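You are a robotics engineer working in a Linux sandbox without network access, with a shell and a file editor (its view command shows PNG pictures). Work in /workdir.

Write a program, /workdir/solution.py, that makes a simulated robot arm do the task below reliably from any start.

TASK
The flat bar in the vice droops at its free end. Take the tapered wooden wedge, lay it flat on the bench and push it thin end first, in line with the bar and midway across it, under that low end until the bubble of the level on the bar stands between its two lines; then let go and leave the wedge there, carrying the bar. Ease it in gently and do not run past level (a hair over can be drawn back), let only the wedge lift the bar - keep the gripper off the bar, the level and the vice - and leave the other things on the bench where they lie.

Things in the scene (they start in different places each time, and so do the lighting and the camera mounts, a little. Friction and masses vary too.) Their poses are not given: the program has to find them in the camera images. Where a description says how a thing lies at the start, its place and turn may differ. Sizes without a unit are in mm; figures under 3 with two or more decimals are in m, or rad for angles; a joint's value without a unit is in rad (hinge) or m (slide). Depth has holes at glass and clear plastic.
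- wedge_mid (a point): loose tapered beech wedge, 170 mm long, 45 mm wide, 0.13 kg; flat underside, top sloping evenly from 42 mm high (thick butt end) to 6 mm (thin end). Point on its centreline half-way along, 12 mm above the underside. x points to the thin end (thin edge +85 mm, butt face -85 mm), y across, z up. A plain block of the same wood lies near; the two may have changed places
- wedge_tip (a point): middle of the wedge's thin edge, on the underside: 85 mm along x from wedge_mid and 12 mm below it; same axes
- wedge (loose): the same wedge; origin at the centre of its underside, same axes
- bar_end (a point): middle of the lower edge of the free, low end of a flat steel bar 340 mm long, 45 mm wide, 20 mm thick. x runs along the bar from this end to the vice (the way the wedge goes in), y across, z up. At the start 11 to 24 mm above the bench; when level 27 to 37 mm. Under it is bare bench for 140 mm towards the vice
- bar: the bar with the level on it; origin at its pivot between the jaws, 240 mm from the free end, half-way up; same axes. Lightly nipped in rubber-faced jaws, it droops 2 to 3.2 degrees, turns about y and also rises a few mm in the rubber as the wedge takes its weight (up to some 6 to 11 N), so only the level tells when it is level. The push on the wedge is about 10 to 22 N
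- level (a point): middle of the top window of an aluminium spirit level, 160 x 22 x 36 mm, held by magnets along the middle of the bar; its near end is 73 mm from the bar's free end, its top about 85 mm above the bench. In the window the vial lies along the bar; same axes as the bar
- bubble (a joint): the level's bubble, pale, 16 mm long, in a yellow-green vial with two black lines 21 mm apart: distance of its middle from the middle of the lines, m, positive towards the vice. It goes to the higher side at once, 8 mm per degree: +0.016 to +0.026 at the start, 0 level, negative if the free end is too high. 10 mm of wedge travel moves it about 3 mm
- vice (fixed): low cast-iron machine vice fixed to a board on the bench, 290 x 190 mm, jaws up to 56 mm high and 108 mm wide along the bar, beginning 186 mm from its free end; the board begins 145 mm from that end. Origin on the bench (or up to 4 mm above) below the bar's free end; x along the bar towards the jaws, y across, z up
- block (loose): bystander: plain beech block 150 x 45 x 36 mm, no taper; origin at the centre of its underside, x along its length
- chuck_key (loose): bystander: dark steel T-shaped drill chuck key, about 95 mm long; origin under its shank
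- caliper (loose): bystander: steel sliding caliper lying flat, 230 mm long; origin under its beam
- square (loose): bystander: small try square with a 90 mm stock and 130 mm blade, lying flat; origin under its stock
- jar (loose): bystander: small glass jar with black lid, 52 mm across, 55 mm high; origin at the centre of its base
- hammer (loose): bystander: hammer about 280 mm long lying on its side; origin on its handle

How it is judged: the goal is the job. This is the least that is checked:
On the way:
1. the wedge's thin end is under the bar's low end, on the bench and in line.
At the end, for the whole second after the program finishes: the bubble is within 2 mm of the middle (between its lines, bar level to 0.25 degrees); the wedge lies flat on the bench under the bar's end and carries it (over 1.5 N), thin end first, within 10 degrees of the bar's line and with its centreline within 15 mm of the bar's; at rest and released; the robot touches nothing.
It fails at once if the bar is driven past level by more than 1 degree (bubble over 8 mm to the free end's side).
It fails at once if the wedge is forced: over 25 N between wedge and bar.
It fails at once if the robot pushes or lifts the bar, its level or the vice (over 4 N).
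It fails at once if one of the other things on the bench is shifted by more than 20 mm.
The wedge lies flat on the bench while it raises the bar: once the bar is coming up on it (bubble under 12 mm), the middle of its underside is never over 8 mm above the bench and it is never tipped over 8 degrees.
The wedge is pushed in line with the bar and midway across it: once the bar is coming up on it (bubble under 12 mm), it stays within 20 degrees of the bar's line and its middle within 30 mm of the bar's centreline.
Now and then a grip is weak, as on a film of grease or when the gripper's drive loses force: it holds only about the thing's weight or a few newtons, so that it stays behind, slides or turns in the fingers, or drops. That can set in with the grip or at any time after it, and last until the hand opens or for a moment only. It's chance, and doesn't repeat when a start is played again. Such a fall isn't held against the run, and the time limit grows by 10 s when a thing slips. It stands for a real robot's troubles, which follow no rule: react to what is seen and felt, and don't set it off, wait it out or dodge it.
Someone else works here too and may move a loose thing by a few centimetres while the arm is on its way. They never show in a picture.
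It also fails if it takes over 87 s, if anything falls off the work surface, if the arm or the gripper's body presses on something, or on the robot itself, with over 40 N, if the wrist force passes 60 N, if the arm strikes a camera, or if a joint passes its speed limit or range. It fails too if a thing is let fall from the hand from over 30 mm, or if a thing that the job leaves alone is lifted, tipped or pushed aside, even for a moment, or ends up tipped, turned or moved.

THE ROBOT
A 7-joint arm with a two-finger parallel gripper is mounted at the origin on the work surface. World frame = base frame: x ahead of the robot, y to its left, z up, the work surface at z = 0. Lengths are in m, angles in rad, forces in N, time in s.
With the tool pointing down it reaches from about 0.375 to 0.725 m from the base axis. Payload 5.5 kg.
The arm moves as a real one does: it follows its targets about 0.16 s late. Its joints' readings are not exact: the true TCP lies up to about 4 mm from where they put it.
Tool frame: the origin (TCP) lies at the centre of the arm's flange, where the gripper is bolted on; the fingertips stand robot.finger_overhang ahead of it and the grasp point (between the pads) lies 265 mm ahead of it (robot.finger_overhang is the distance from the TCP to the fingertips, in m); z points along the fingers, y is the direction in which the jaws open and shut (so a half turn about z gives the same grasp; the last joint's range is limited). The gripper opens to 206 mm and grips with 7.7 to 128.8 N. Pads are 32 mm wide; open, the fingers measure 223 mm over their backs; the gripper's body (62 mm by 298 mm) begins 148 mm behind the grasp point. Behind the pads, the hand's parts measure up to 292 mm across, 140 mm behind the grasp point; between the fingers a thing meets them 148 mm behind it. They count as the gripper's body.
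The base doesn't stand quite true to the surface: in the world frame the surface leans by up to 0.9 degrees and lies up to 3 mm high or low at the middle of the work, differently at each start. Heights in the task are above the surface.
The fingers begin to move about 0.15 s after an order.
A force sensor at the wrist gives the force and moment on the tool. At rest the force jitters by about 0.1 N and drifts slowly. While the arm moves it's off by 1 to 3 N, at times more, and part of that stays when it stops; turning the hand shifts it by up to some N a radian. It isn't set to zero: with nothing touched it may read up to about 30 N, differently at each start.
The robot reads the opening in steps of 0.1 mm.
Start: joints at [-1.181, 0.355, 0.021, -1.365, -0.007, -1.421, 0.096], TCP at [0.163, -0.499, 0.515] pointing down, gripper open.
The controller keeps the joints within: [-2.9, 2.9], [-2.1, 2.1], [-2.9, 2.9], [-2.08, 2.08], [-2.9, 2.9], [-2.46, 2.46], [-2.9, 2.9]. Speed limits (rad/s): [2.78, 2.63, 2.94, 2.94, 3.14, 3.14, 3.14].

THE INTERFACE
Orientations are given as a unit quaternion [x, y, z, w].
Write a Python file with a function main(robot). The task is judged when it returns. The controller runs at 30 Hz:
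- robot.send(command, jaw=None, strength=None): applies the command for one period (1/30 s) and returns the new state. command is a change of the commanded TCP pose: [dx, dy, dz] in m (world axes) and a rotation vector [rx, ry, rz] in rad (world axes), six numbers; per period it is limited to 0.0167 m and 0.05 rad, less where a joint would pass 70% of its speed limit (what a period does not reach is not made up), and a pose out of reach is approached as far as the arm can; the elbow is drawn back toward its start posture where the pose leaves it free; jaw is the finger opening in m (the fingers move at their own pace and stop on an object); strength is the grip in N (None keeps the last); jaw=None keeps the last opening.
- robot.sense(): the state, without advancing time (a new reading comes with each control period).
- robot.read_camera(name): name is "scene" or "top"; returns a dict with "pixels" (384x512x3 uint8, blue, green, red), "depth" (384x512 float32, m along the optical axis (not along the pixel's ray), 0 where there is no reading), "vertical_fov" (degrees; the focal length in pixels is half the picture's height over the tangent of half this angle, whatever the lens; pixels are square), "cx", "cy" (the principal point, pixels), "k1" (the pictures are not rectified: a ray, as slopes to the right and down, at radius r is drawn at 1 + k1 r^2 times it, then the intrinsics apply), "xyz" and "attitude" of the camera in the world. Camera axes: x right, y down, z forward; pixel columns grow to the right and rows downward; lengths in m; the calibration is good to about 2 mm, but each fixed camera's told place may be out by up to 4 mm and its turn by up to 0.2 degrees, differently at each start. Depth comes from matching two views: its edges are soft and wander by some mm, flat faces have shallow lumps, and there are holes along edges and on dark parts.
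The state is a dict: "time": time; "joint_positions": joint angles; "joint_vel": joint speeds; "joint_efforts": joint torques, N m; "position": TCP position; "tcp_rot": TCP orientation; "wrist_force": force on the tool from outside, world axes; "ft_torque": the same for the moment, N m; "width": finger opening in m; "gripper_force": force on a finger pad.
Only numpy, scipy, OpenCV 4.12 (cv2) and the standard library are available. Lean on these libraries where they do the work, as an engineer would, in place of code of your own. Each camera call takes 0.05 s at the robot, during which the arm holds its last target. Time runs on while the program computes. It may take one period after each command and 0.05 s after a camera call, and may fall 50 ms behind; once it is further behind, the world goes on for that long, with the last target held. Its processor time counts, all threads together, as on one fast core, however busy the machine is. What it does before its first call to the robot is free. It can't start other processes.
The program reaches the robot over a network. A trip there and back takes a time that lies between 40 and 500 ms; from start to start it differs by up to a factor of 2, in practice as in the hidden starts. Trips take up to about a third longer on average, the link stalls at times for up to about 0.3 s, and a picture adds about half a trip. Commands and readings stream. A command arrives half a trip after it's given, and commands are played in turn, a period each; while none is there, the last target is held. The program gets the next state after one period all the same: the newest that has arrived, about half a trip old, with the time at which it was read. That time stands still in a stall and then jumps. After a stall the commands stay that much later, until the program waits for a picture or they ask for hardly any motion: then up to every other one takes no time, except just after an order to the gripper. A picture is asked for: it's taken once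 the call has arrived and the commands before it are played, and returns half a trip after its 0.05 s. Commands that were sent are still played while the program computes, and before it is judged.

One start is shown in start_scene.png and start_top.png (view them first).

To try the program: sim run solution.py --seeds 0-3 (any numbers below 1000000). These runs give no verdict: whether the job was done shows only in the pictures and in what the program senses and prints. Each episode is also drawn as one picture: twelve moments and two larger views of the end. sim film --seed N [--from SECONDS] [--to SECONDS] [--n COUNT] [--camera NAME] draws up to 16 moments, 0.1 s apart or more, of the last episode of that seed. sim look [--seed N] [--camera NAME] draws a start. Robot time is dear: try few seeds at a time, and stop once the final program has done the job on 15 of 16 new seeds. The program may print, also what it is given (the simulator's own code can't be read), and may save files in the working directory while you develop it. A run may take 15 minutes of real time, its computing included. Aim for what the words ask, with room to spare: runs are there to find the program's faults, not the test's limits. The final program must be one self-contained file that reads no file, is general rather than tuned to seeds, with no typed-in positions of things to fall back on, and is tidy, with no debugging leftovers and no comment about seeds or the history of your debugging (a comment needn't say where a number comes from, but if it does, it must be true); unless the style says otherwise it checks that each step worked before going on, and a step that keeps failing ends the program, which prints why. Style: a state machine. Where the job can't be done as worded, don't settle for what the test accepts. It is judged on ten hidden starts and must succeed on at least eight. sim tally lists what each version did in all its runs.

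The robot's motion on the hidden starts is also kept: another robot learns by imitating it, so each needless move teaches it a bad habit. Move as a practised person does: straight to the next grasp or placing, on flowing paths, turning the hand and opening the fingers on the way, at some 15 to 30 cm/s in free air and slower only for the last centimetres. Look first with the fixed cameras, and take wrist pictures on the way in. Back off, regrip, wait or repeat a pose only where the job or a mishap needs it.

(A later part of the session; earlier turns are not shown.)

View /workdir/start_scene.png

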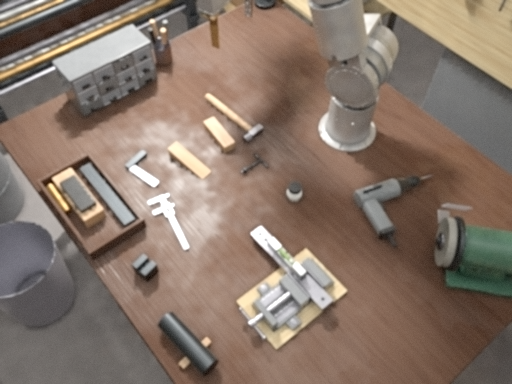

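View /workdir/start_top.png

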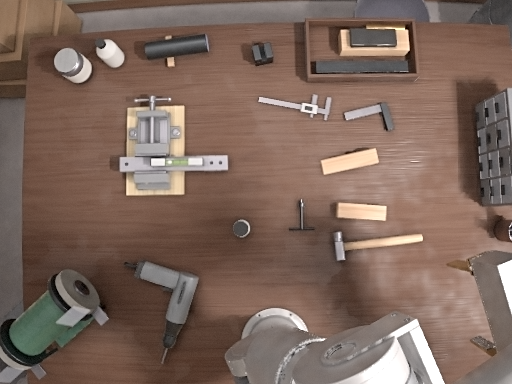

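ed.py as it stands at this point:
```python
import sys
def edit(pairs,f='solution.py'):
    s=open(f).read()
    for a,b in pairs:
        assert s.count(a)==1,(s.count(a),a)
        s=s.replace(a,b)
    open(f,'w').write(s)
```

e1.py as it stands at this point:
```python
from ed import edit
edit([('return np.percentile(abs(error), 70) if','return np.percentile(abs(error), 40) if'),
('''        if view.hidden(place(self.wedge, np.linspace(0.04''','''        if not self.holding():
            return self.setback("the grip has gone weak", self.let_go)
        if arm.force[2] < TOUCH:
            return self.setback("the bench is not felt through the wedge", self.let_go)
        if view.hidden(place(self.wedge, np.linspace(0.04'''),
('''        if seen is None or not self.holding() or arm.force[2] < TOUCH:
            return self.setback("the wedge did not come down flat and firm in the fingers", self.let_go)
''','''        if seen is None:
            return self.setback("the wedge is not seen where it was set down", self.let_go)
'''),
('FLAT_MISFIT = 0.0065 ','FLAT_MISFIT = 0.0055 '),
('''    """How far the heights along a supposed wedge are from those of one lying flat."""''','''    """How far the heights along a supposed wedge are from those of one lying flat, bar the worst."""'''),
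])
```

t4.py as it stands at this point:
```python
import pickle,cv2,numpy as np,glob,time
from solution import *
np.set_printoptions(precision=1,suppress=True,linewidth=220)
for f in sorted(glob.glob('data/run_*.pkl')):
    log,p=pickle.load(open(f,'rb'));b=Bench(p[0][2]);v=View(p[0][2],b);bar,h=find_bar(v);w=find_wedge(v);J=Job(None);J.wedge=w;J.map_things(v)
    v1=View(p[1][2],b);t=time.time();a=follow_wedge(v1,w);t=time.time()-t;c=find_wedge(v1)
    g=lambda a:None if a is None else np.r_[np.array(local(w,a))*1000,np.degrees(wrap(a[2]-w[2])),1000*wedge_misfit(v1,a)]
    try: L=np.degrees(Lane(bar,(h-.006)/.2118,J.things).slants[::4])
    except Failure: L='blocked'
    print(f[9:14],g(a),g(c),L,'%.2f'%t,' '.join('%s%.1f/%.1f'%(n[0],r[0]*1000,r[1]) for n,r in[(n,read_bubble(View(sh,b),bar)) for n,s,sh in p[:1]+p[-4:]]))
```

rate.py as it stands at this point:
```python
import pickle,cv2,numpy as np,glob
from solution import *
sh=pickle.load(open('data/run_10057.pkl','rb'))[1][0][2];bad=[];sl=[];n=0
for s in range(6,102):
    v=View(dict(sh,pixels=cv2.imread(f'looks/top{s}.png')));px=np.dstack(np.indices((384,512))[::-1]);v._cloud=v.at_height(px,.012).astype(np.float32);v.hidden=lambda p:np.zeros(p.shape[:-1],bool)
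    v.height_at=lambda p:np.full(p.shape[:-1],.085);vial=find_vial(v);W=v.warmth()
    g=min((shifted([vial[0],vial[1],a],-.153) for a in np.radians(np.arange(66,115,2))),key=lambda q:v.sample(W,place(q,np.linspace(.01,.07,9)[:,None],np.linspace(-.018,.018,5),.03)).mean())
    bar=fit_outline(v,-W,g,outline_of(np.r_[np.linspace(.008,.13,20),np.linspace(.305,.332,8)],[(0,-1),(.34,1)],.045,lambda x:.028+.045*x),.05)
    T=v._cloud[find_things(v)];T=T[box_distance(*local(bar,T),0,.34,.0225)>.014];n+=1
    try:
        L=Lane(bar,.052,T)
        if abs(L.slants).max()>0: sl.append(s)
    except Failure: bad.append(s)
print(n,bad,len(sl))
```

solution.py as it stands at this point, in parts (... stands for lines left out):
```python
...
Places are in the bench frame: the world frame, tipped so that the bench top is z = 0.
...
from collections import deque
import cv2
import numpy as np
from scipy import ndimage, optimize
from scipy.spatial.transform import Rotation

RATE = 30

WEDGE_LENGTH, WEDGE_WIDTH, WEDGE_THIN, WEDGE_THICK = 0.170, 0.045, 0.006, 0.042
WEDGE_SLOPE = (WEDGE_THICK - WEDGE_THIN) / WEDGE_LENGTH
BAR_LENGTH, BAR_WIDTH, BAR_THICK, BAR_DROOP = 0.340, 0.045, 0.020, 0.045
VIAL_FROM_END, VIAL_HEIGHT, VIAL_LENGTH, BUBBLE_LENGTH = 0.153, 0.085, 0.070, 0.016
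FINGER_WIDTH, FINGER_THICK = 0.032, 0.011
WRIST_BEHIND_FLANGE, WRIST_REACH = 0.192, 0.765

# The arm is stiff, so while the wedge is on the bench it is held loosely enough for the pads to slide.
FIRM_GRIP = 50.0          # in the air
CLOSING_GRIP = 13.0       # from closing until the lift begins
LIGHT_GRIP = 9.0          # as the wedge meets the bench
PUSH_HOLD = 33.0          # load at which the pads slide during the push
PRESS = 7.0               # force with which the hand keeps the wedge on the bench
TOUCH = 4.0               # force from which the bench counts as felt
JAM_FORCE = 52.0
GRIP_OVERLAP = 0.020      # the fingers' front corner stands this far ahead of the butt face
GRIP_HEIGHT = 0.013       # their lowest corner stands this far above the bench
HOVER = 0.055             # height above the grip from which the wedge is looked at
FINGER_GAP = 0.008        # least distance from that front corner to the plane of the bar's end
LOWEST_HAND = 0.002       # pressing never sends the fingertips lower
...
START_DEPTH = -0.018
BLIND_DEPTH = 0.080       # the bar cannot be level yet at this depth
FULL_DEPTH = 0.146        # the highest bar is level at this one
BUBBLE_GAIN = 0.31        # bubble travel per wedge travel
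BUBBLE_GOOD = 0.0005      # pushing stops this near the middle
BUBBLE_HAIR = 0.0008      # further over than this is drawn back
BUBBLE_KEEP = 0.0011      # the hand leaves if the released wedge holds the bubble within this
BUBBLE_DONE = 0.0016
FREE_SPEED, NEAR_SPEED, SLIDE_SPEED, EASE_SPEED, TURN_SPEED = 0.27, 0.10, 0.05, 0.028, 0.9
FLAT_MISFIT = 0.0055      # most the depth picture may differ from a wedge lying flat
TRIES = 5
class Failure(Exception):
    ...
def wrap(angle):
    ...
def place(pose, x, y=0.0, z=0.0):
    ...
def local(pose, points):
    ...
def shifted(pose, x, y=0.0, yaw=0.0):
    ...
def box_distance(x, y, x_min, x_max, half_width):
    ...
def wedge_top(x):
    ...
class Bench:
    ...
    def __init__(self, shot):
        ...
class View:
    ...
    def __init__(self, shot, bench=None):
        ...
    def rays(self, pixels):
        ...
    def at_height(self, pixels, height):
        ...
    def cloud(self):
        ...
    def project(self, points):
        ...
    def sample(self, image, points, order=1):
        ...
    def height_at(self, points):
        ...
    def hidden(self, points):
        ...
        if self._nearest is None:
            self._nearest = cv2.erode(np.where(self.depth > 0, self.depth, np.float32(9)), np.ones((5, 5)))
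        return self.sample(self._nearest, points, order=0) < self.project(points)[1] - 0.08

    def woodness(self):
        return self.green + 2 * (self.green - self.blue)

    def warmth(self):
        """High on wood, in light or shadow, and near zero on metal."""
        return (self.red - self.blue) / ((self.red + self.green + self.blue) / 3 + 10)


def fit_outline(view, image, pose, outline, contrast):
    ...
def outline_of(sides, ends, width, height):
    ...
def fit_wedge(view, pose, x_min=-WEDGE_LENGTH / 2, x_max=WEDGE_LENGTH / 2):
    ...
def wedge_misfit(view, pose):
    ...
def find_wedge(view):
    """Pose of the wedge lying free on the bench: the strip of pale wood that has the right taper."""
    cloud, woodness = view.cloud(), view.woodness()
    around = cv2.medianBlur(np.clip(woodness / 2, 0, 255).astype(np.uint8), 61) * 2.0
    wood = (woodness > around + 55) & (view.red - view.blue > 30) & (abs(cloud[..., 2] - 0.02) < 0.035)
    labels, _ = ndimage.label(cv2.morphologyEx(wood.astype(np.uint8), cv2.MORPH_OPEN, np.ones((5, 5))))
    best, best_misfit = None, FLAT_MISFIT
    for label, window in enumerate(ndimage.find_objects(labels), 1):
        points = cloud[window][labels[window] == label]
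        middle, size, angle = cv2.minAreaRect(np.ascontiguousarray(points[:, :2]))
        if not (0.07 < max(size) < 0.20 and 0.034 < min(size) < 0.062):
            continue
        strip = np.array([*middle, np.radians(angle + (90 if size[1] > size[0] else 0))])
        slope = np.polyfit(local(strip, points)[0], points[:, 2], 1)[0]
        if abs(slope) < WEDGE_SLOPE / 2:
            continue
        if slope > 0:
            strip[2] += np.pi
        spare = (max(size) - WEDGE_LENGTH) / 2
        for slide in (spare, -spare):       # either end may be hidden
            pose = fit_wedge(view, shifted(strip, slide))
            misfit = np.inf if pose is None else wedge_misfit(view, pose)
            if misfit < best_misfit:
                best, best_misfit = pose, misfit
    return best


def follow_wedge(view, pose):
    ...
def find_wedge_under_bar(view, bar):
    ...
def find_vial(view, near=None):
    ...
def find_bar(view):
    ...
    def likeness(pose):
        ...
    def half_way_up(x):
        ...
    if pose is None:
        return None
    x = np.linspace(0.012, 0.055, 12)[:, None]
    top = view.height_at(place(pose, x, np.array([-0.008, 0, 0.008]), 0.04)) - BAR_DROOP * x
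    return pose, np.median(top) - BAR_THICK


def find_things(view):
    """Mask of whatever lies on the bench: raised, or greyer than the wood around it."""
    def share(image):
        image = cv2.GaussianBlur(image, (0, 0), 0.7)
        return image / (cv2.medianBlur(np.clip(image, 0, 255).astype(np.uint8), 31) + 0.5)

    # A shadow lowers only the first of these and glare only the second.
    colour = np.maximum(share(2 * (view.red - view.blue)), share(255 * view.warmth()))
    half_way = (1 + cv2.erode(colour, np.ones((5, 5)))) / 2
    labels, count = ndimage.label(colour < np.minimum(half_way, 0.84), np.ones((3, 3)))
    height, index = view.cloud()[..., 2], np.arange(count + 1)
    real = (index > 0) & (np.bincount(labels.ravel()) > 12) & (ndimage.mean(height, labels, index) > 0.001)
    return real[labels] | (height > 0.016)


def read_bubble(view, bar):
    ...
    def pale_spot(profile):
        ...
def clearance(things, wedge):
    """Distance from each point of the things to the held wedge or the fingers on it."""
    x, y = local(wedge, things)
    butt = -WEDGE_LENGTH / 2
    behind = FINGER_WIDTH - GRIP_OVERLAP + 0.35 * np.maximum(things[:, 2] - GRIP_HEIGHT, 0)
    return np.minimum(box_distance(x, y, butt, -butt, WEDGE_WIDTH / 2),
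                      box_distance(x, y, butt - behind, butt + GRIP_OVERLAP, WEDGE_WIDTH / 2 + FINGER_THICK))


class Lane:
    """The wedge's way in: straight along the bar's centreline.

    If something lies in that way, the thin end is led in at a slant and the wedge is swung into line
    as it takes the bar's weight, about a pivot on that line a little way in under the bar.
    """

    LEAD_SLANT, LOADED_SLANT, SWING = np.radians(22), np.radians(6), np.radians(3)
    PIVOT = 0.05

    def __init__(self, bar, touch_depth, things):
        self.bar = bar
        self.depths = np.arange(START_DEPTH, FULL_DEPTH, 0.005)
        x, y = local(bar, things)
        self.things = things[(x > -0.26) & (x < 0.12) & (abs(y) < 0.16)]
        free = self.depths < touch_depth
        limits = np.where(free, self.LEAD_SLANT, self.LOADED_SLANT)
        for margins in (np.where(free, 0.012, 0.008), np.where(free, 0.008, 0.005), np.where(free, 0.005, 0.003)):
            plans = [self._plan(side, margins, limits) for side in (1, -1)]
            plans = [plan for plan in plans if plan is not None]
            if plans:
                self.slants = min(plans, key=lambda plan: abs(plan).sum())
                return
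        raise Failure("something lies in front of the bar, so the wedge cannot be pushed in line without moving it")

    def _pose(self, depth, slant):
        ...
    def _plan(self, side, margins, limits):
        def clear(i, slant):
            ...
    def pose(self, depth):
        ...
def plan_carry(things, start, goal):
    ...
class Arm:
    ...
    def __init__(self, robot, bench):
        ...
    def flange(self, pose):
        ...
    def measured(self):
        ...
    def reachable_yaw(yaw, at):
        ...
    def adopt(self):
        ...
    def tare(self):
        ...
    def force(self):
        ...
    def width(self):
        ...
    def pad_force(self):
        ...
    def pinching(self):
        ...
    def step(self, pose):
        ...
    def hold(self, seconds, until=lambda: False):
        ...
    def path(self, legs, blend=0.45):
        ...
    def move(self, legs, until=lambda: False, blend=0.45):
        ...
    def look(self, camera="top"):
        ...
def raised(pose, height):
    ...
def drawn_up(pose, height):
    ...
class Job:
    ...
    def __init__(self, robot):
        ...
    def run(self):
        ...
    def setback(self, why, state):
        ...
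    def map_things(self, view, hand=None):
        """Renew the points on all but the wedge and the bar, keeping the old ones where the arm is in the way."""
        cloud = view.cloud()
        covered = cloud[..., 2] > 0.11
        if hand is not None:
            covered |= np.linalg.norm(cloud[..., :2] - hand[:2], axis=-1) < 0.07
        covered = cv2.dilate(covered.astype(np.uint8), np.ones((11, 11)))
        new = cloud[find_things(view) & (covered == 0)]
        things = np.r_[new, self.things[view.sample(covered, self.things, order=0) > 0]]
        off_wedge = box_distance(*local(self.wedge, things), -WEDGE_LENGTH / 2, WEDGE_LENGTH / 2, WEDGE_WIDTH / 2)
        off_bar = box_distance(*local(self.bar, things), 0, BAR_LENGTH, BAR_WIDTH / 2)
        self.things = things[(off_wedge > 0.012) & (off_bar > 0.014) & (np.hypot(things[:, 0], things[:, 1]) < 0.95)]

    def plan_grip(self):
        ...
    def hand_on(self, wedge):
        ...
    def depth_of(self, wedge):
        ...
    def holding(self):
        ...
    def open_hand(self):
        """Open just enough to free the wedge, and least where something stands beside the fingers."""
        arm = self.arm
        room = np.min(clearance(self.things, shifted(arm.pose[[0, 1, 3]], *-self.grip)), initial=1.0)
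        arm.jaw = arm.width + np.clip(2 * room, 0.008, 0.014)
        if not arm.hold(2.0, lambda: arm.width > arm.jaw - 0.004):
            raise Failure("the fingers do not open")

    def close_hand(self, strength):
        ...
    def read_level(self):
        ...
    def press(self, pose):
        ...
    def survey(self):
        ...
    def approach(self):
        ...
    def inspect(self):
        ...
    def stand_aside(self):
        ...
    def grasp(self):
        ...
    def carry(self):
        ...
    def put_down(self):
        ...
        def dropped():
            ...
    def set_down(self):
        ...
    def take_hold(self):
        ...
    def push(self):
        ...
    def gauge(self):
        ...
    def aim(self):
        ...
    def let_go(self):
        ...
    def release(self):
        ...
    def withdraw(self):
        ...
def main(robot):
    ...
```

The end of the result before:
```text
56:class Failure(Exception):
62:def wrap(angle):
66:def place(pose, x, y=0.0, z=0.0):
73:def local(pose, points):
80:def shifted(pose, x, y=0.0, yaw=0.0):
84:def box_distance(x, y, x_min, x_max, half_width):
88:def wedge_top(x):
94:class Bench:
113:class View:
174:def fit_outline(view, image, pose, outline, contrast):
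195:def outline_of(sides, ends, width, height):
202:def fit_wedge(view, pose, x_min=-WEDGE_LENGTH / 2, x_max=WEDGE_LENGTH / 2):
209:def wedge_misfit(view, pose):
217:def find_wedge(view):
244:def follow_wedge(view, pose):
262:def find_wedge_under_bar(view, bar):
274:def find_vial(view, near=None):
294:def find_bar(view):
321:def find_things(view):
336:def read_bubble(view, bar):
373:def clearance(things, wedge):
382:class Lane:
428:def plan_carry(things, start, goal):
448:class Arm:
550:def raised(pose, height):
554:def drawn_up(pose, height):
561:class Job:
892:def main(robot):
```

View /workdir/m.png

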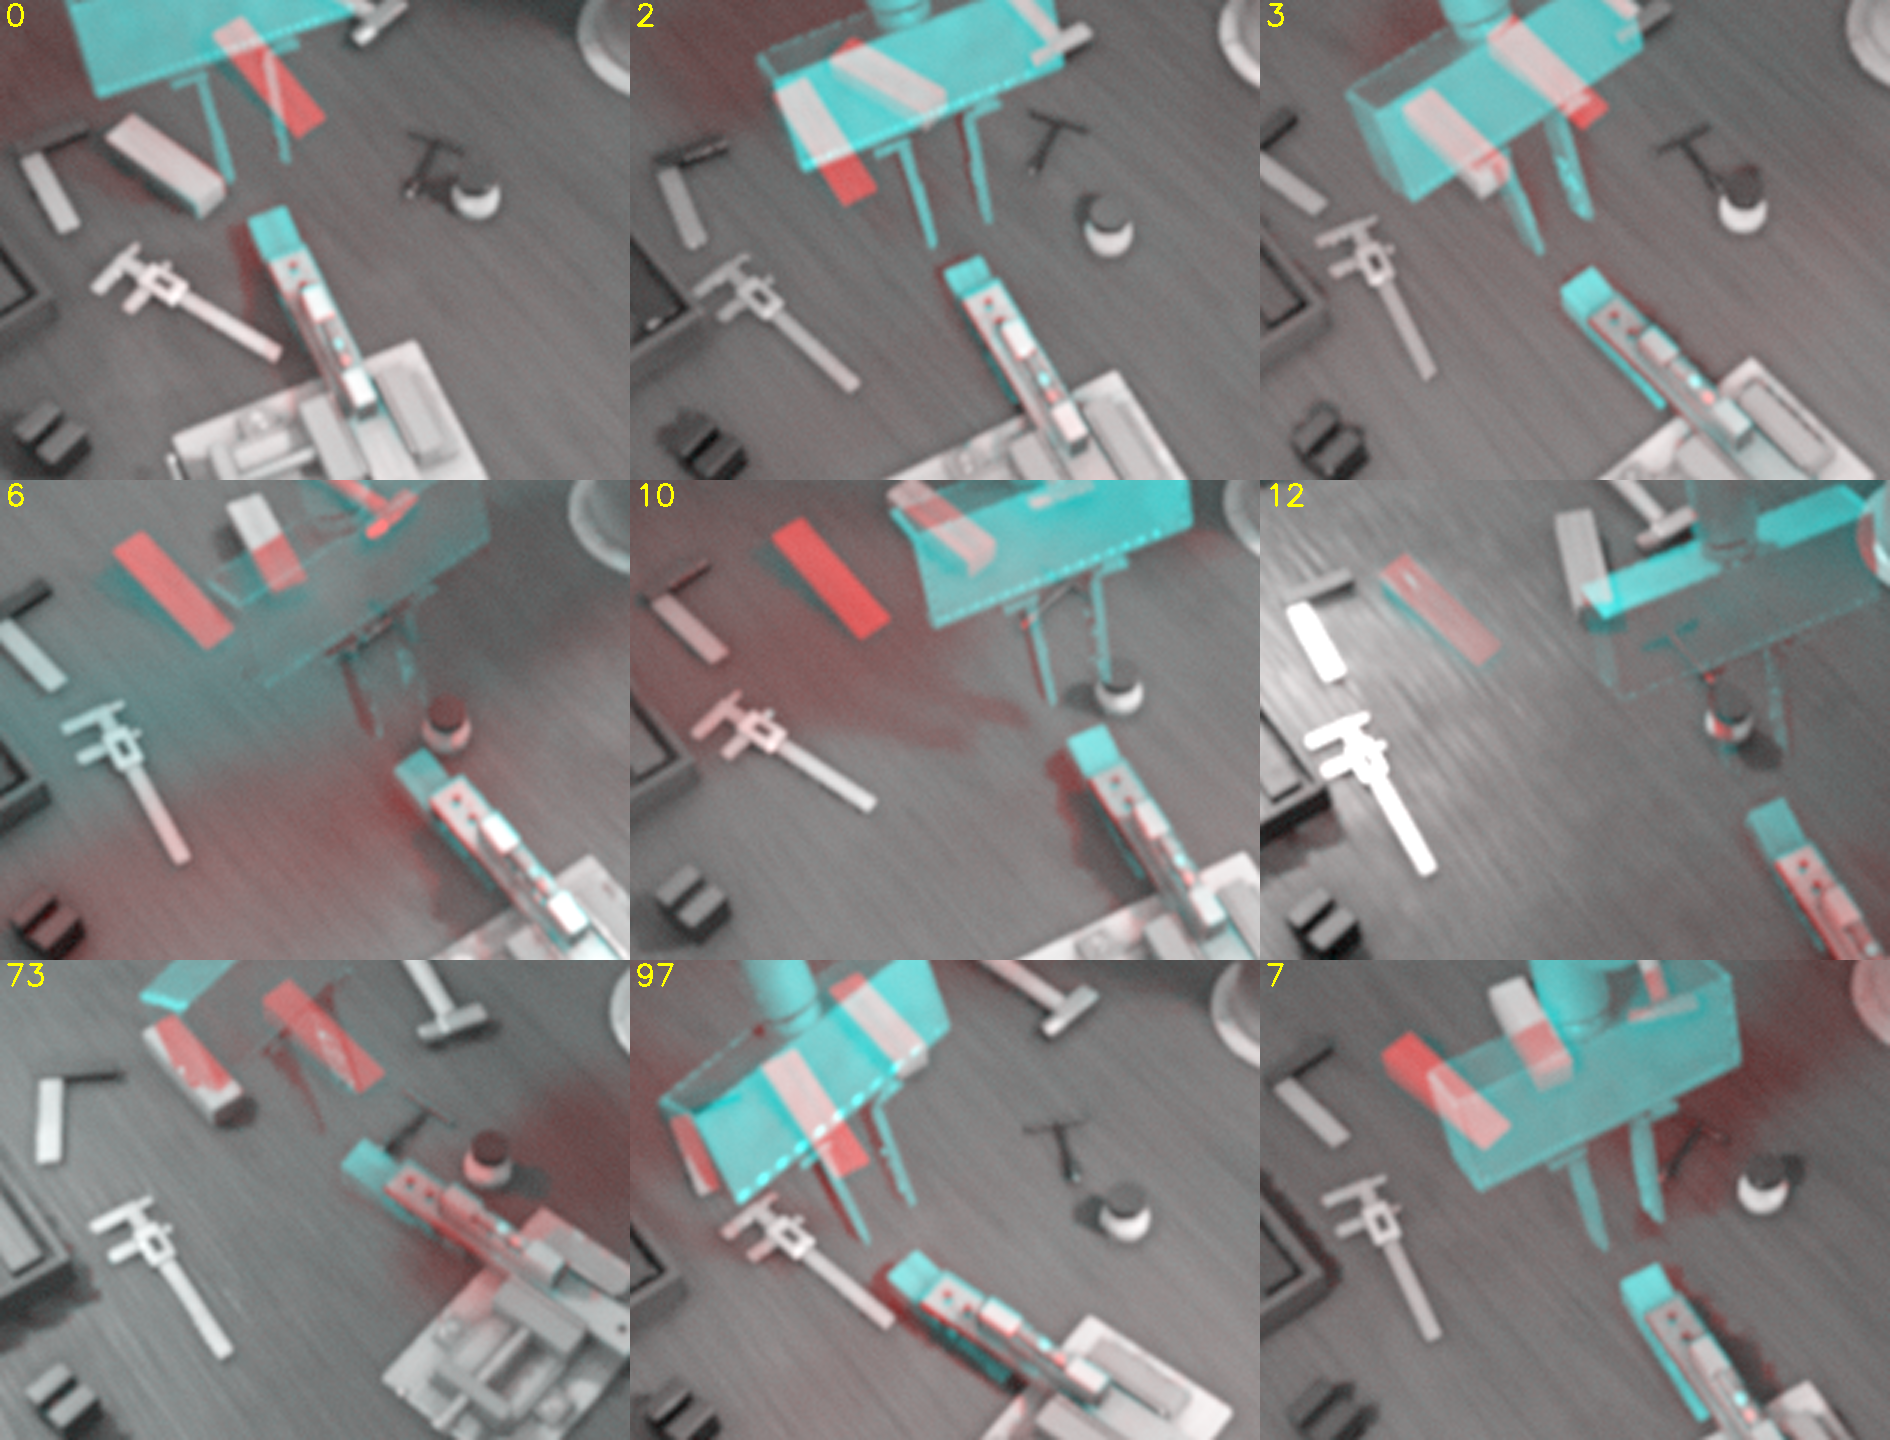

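```bash
cd /workdir; cat > cl.py <<'E'
import pickle,cv2,numpy as np,sys
from solution import *
np.set_printoptions(precision=1,suppress=True)
ims=[]
for a in sys.argv[1:]:
    k,z=a.split(':');z=float(z)
    log,p=pickle.load(open('data/run_%s.pkl'%k,'rb'));b=Bench(p[0][2]);J=Job(None);v=View(p[0][2],b);bar,h=find_bar(v);J.bar=bar;J.wedge=find_wedge(v);J.map_things(v)
    X,Y=np.meshgrid(np.arange(-600,60)*.0005,np.arange(-200,200)*.0005)
    P=place(bar,X,Y,z);im=np.dstack([v.sample(c,P,order=3) for c in(v.blue,v.green,v.red)]).clip(0,255).astype(np.uint8)
    x,y=local(bar,J.things)
    for a,c in zip(x*2000+600,y*2000+200): cv2.circle(im,(int(a),int(c)),1,(255,0,0))
    A=Arm.__new__(Arm);A.robot=type('r',(),{'finger_overhang':.2769});A.bench=b
    for c,j,s in log[::2]:
        A.state=s;h=A.measured()
        if h[2]-.005<z:
            for sg in(-1,1):
                for dx in(-.016-.35*(z-h[2]),.016):
                    q=local(bar,place(h[[0,1,3]],dx,sg*(s['width']/2+.010)));cv2.circle(im,(int(q[0]*2000+600),int(q[1]*2000+200)),1,(0,0,255) if s['gripper_force']>0 else (0,255,255))
    ims.append(im)
log,p=pickle.load(open('data/exp1.pkl','rb'));s,c,_=p[6];v=View(c);R=Rotation.from_quat(s['tcp_rot'])
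X,Y=np.meshgrid(np.arange(660)*.00025+.125,np.arange(-200,200)*.00025)
P=s['position']+R.apply(np.stack([X*0,Y,X],-1).reshape(-1,3)).reshape(*X.shape,3);P[...,2]+=.016
im=np.dstack([v.sample(c,P,order=3) for c in(v.blue,v.green,v.red)]).clip(0,255).astype(np.uint8)
for y in(-33.5,-22.5,22.5,33.5):cv2.line(im,(0,int(200+4*y)),(660,int(200+4*y)),(0,0,255))
ims.append(im)
while len(ims)%3:ims.append(im*0)
cv2.imwrite('m.png',np.vstack([np.hstack(ims[i:i+3]) for i in range(0,len(ims),3)]))
E
python3 cl.py 10057:.036 63089:.045 80195:.045 51257:.045 35403:.036
```

View /workdir/m.png

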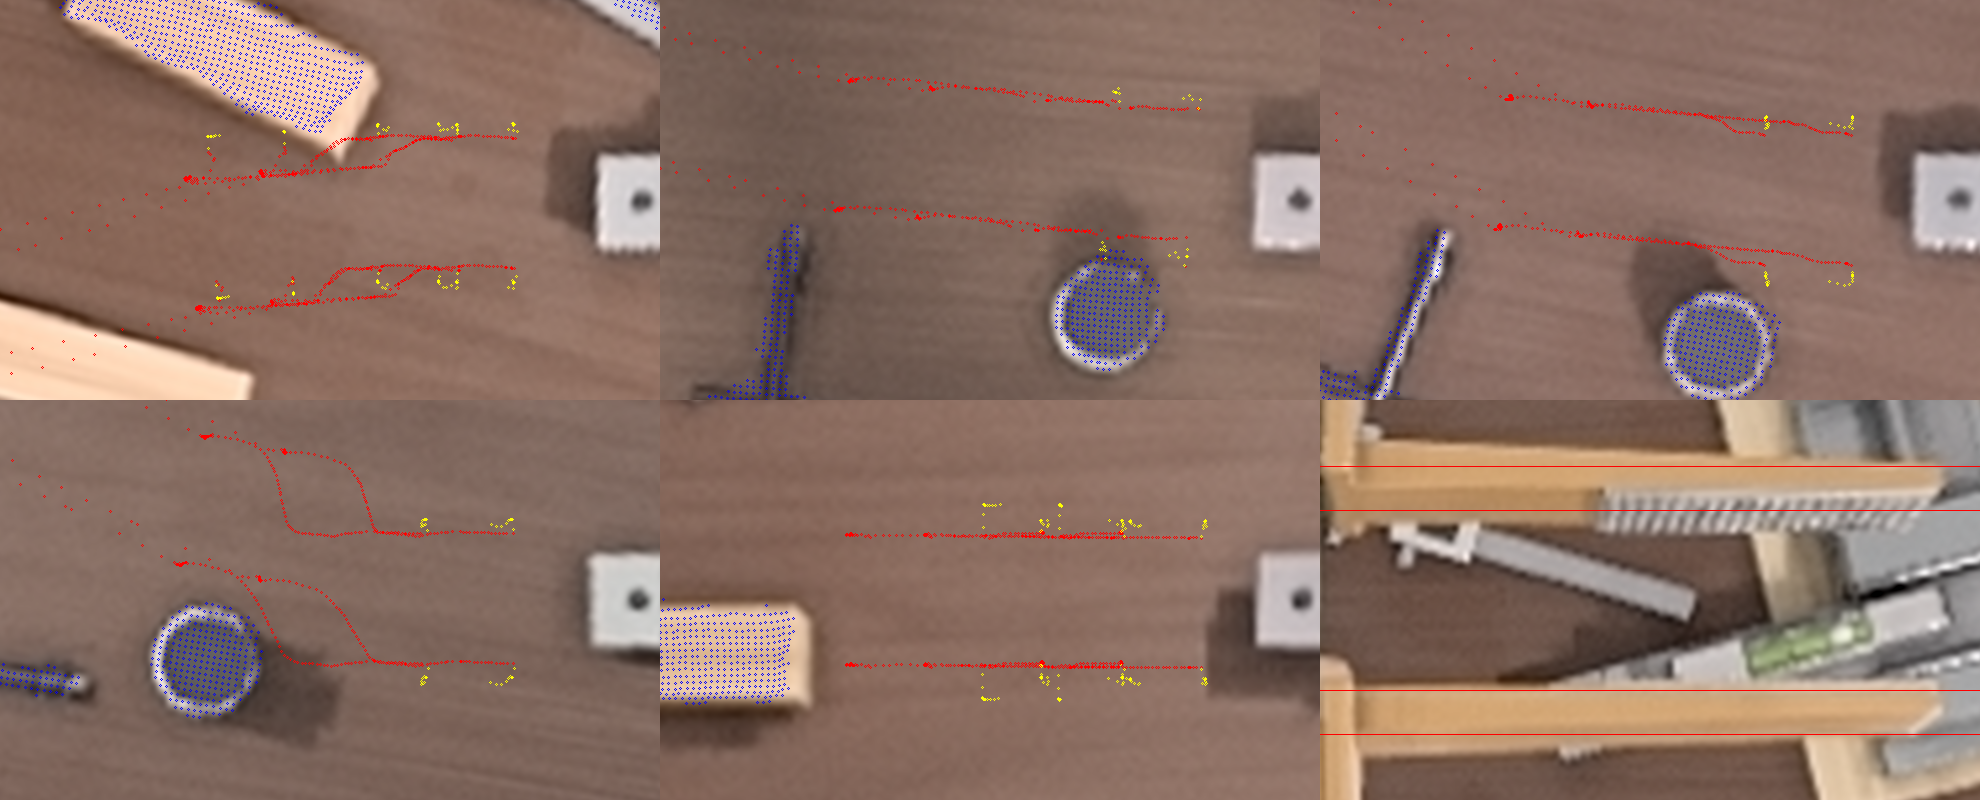

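```bash
cd /workdir; cat > e1.py <<'E'
from ed import edit
edit([
('FINGER_THICK = 0.032, 0.011','FINGER_THICK = 0.032, 0.012'),
('''    def warmth(self):''','''    def pale_wood(self):
        """Mask of wood that is much paler than the bench around it."""
        woodness = self.woodness()
        around = cv2.medianBlur(np.clip(woodness / 2, 0, 255).astype(np.uint8), 61) * 2.0
        return (woodness > around + 55) & (self.red - self.blue > 30)

    def warmth(self):'''),
('''    cloud, woodness = view.cloud(), view.woodness()
    around = cv2.medianBlur(np.clip(woodness / 2, 0, 255).astype(np.uint8), 61) * 2.0
    wood = (woodness > around + 55) & (view.red - view.blue > 30) & (abs(cloud[..., 2] - 0.02) < 0.035)
''','''    cloud = view.cloud()
    wood = view.pale_wood() & (abs(cloud[..., 2] - 0.02) < 0.035)
'''),
('''def find_things(view):
    """Mask of whatever lies on the bench: raised, or greyer than the wood around it."""
''','''def find_things(view, visible):
    """Points on whatever lies on the visible part of the bench: raised, or greyer than the wood around it."""
'''),
('''    return real[labels] | (height > 0.016)
''','''    # Depth rounds off the ends of a wooden block, so its rim is taken from colour, at the height of its top.
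    top = np.minimum(cv2.dilate(height, np.ones((13, 13))), 0.04)
    rows, columns = np.nonzero(view.pale_wood() & (top > 0.02) & (height < 0.03) & visible)
    rims = view.at_height(np.c_[columns, rows], top[rows, columns]) if rows.size else np.empty((0, 3))
    return np.r_[view.cloud()[(real[labels] | (height > 0.016)) & visible], rims]
'''),
('''        new = cloud[find_things(view) & (covered == 0)]
        things = np.r_[new, self''','''        things = np.r_[find_things(view, covered == 0), self'''),
('(x < 0.12)','(x < 0.11)'),
('''        for margins in (np.where(free, 0.012, 0.008), np.where(free, 0.008, 0.005), np.where(free, 0.005, 0.003)):
            plans = [self._plan(side, margins, limits) for side in (1, -1)]
''','''        for margins in self.MARGINS:
            plans = [self._plan(side, np.where(free, *margins), limits) for side in (1, -1)]
'''),
('''    PIVOT = 0.05
''','''    PIVOT = 0.05
    MARGINS = (0.014, 0.010), (0.011, 0.007), (0.008, 0.005)     # free and loaded, the widest that fits
'''),
('np.clip(2 * room, 0.008, 0.014)','np.clip(2 * (room - 0.004), 0.005, 0.014)'),
('arm.width > arm.jaw - 0.004','arm.width > arm.jaw - 0.003'),
])
E
python3 e1.py; sed -i 's/T=v._cloud\[find_things(v)\];/T=find_things(v,True);T[:,2]=.03;/; s/^    T=find_things/    if bar is None: continue\n    T=find_things/' rate.py; python3 rate.py; cat > t7.py <<'E'
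import pickle,numpy as np,glob,time
from solution import *
np.set_printoptions(precision=0,suppress=True)
for f in sorted(glob.glob('data/run_*.pkl')):
    log,p=pickle.load(open(f,'rb'));b=Bench(p[0][2]);o=[];J=Job(None);J.robot=type('r',(),{'finger_overhang':.2769})
    for i in range(min(2,len(p))):
        v=View(p[i][2],b)
        if i==0:J.bar,h=find_bar(v);J.wedge=find_wedge(v);J.map_things(v)
        else:
            w=follow_wedge(v,J.wedge)
            if w is None: continue
            J.wedge=w;J.map_things(v,place(w,-.08))
        J.plan_grip()
        try: L=Lane(J.bar,(np.clip(h,.011,.024)-.006)/.2118,J.things);o+=[np.degrees(L.slants[::5]),round(J.opening*1000),round(plan_carry(J.things,J.wedge,L.pose(-.018))[1]*1000)]
        except Failure: o.append('blocked')
    print(f[9:14],*o)
E
python3 t7.py; python3 cl.py 10057:.036 35403:.036
```

View /workdir/m.png

```text
95 [19, 20, 22, 29, 33, 39, 58, 60, 73, 86, 94] 20
10057 [-7. -7. -7. -6. -0. -0. -0.] 77 20 [-7. -7. -7. -6. -0. -0. -0.] 77 20
11348 blocked blocked
18372 blocked blocked
31270 [0. 0. 0. 0. 0. 0. 0.] 77 20 [0. 0. 0. 0. 0. 0. 0.] 77 20
34651 [-8. -8. -8. -6. -6. -3. -0.] 77 72 [-7. -7. -7. -6. -6. -2. -0.] 77 49
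35403 [0. 0. 0. 0. 0. 0. 0.] 77 72 [0. 0. 0. 0. 0. 0. 0.] 77 71
35856 [-4. -4. -4. -4. -4. -4. -4.] 77 20 [-2. -2. -2. -2. -2. -2. -2.] 77 20
36482 blocked blocked
36930 blocked blocked
39548 [0. 0. 0. 0. 0. 0. 0.] 77 34 [0. 0. 0. 0. 0. 0. 0.] 77 20
41472 blocked blocked
45032 [0. 0. 0. 0. 0. 0. 0.] 77 20 [0. 0. 0. 0. 0. 0. 0.] 77 20
48498 [0. 0. 0. 0. 0. 0. 0.] 70 20 [0. 0. 0. 0. 0. 0. 0.] 77 20
51257 [11. 11.  5.  0.  0.  0.  0.] 77 20 [13. 13.  6.  0.  0.  0.  0.] 77 20
52311 [0. 0. 0. 0. 0. 0. 0.] 77 20 [0. 0. 0. 0. 0. 0. 0.] 77 20
56695 blocked blocked
57718 [0. 0. 0. 0. 0. 0. 0.] 77 20 [0. 0. 0. 0. 0. 0. 0.] 77 20
60115 blocked [20. 20. 20.  9.  0.  0.  0.] 77 20
62938 [0. 0. 0. 0. 0. 0. 0.] 77 20 [0. 0. 0. 0. 0. 0. 0.] 77 20
63089 blocked [7. 7. 7. 7. 5. 5. 1.] 77 20
64714 [0. 0. 0. 0. 0. 0. 0.] 77 20 [0. 0. 0. 0. 0. 0. 0.] 77 20
64837 [8. 8. 6. 0. 0. 0. 0.] 77 71 [9. 9. 6. 0. 0. 0. 0.] 77 71
67501 blocked blocked
6910. [0. 0. 0. 0. 0. 0. 0.] 77 20
77628 [-11.  -8.  -6.  -5.  -5.  -5.  -5.] 71 20 [-10.  -8.  -6.  -5.  -5.  -5.  -5.] 68 20
77953 blocked blocked
78059 [0. 0. 0. 0. 0. 0. 0.] 77 69 [0. 0. 0. 0. 0. 0. 0.] 77 56
80195 [1. 1. 1. 0. 0. 0. 0.] 77 41 [1. 1. 1. 0. 0. 0. 0.] 77 42
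83321 blocked
84119 [0. 0. 0. 0. 0. 0. 0.] 77 20 [0. 0. 0. 0. 0. 0. 0.] 77 20
```

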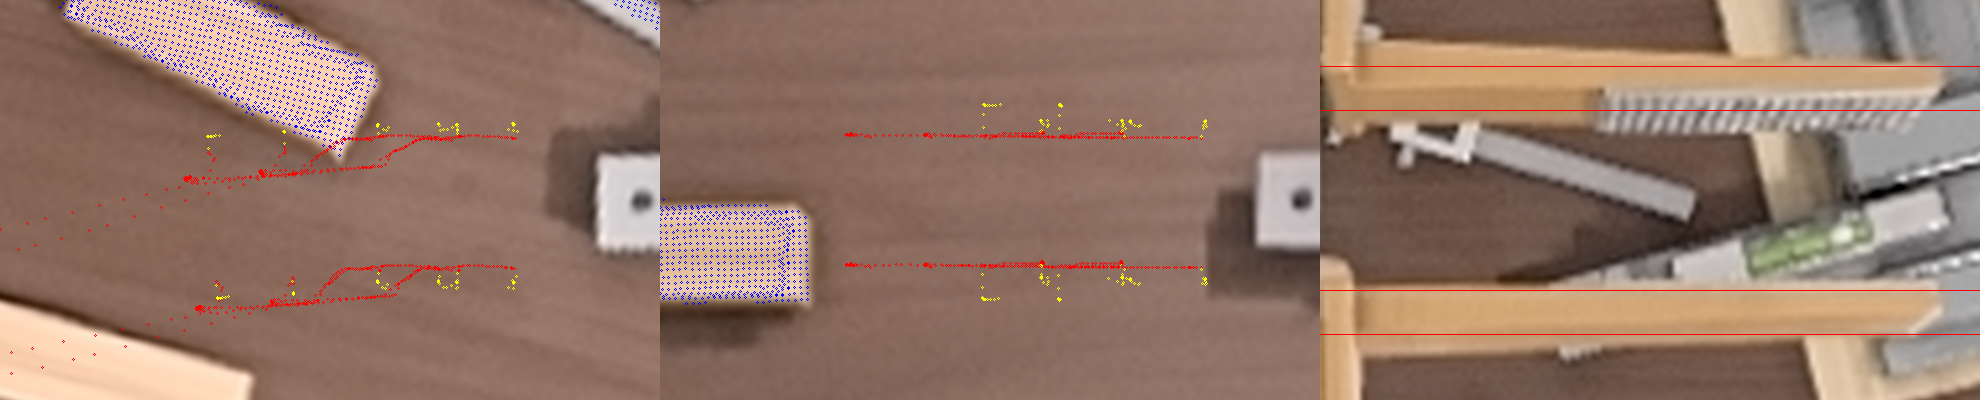

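```bash
cd /workdir; (for s in $(seq 102 221); do f=$(sim look --seed $s --camera top | awk '/picture/{print $2}'); mv $f looks/top$s.png; done); cat > rate.py <<'E'
import pickle,cv2,numpy as np,glob
import solution as S
from solution import *
sh=pickle.load(open('data/run_10057.pkl','rb'))[1][0][2];D={};ims=[]
for s in range(6,222):
    v=View(dict(sh,pixels=cv2.imread(f'looks/top{s}.png')));px=np.dstack(np.indices((384,512))[::-1]);v._cloud=v.at_height(px,.012).astype(np.float32);v.hidden=lambda p:np.zeros(p.shape[:-1],bool)
    v.height_at=lambda p:np.full(p.shape[:-1],.085);vial=find_vial(v);W=v.warmth()
    g=min((shifted([vial[0],vial[1],a],-.153) for a in np.radians(np.arange(66,115,2))),key=lambda q:v.sample(W,place(q,np.linspace(.01,.07,9)[:,None],np.linspace(-.018,.018,5),.03)).mean())
    bar=fit_outline(v,-W,g,outline_of(np.r_[np.linspace(.008,.13,20),np.linspace(.305,.332,8)],[(0,-1),(.34,1)],.045,lambda x:.028+.045*x),.05)
    if bar is None: print('nobar',s);continue
    T=find_things(v,True);T[:,2]=.03;T=T[box_distance(*local(bar,T),0,.34,.0225)>.014];D[s]=(bar,T)
    try: Lane(bar,.052,T)
    except Failure:
        X,Y=np.meshgrid(np.arange(-240,130)*.001,np.arange(-90,90)*.001)
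        P=place(bar,X,Y,.012);im=np.dstack([v.sample(c,P,order=3) for c in(v.blue,v.green,v.red)]).clip(0,255).astype(np.uint8)
        for a,c in zip(*local(bar,T)): cv2.circle(im,(int(a*1000+240),int(c*1000+90)),0,(255,0,0))
        for yy in(-34,-22,22,34):cv2.line(im,(40,90+yy),(240,90+yy),(0,255,255) if abs(yy)>30 else (0,0,255))
        cv2.putText(im,str(s),(5,20),0,.7,(0,255,255),2);ims.append(im)
pickle.dump(D,open('data/lanes.pkl','wb'));print(len(D),len(ims))
while len(ims)%5:ims.append(ims[0]*0)
cv2.imwrite('m.png',np.vstack([np.hstack(ims[i:i+5]) for i in range(0,len(ims),5)]))
E
python3 rate.py
```

View /workdir/m.png

```text
nobar 92
nobar 103
214 31
```

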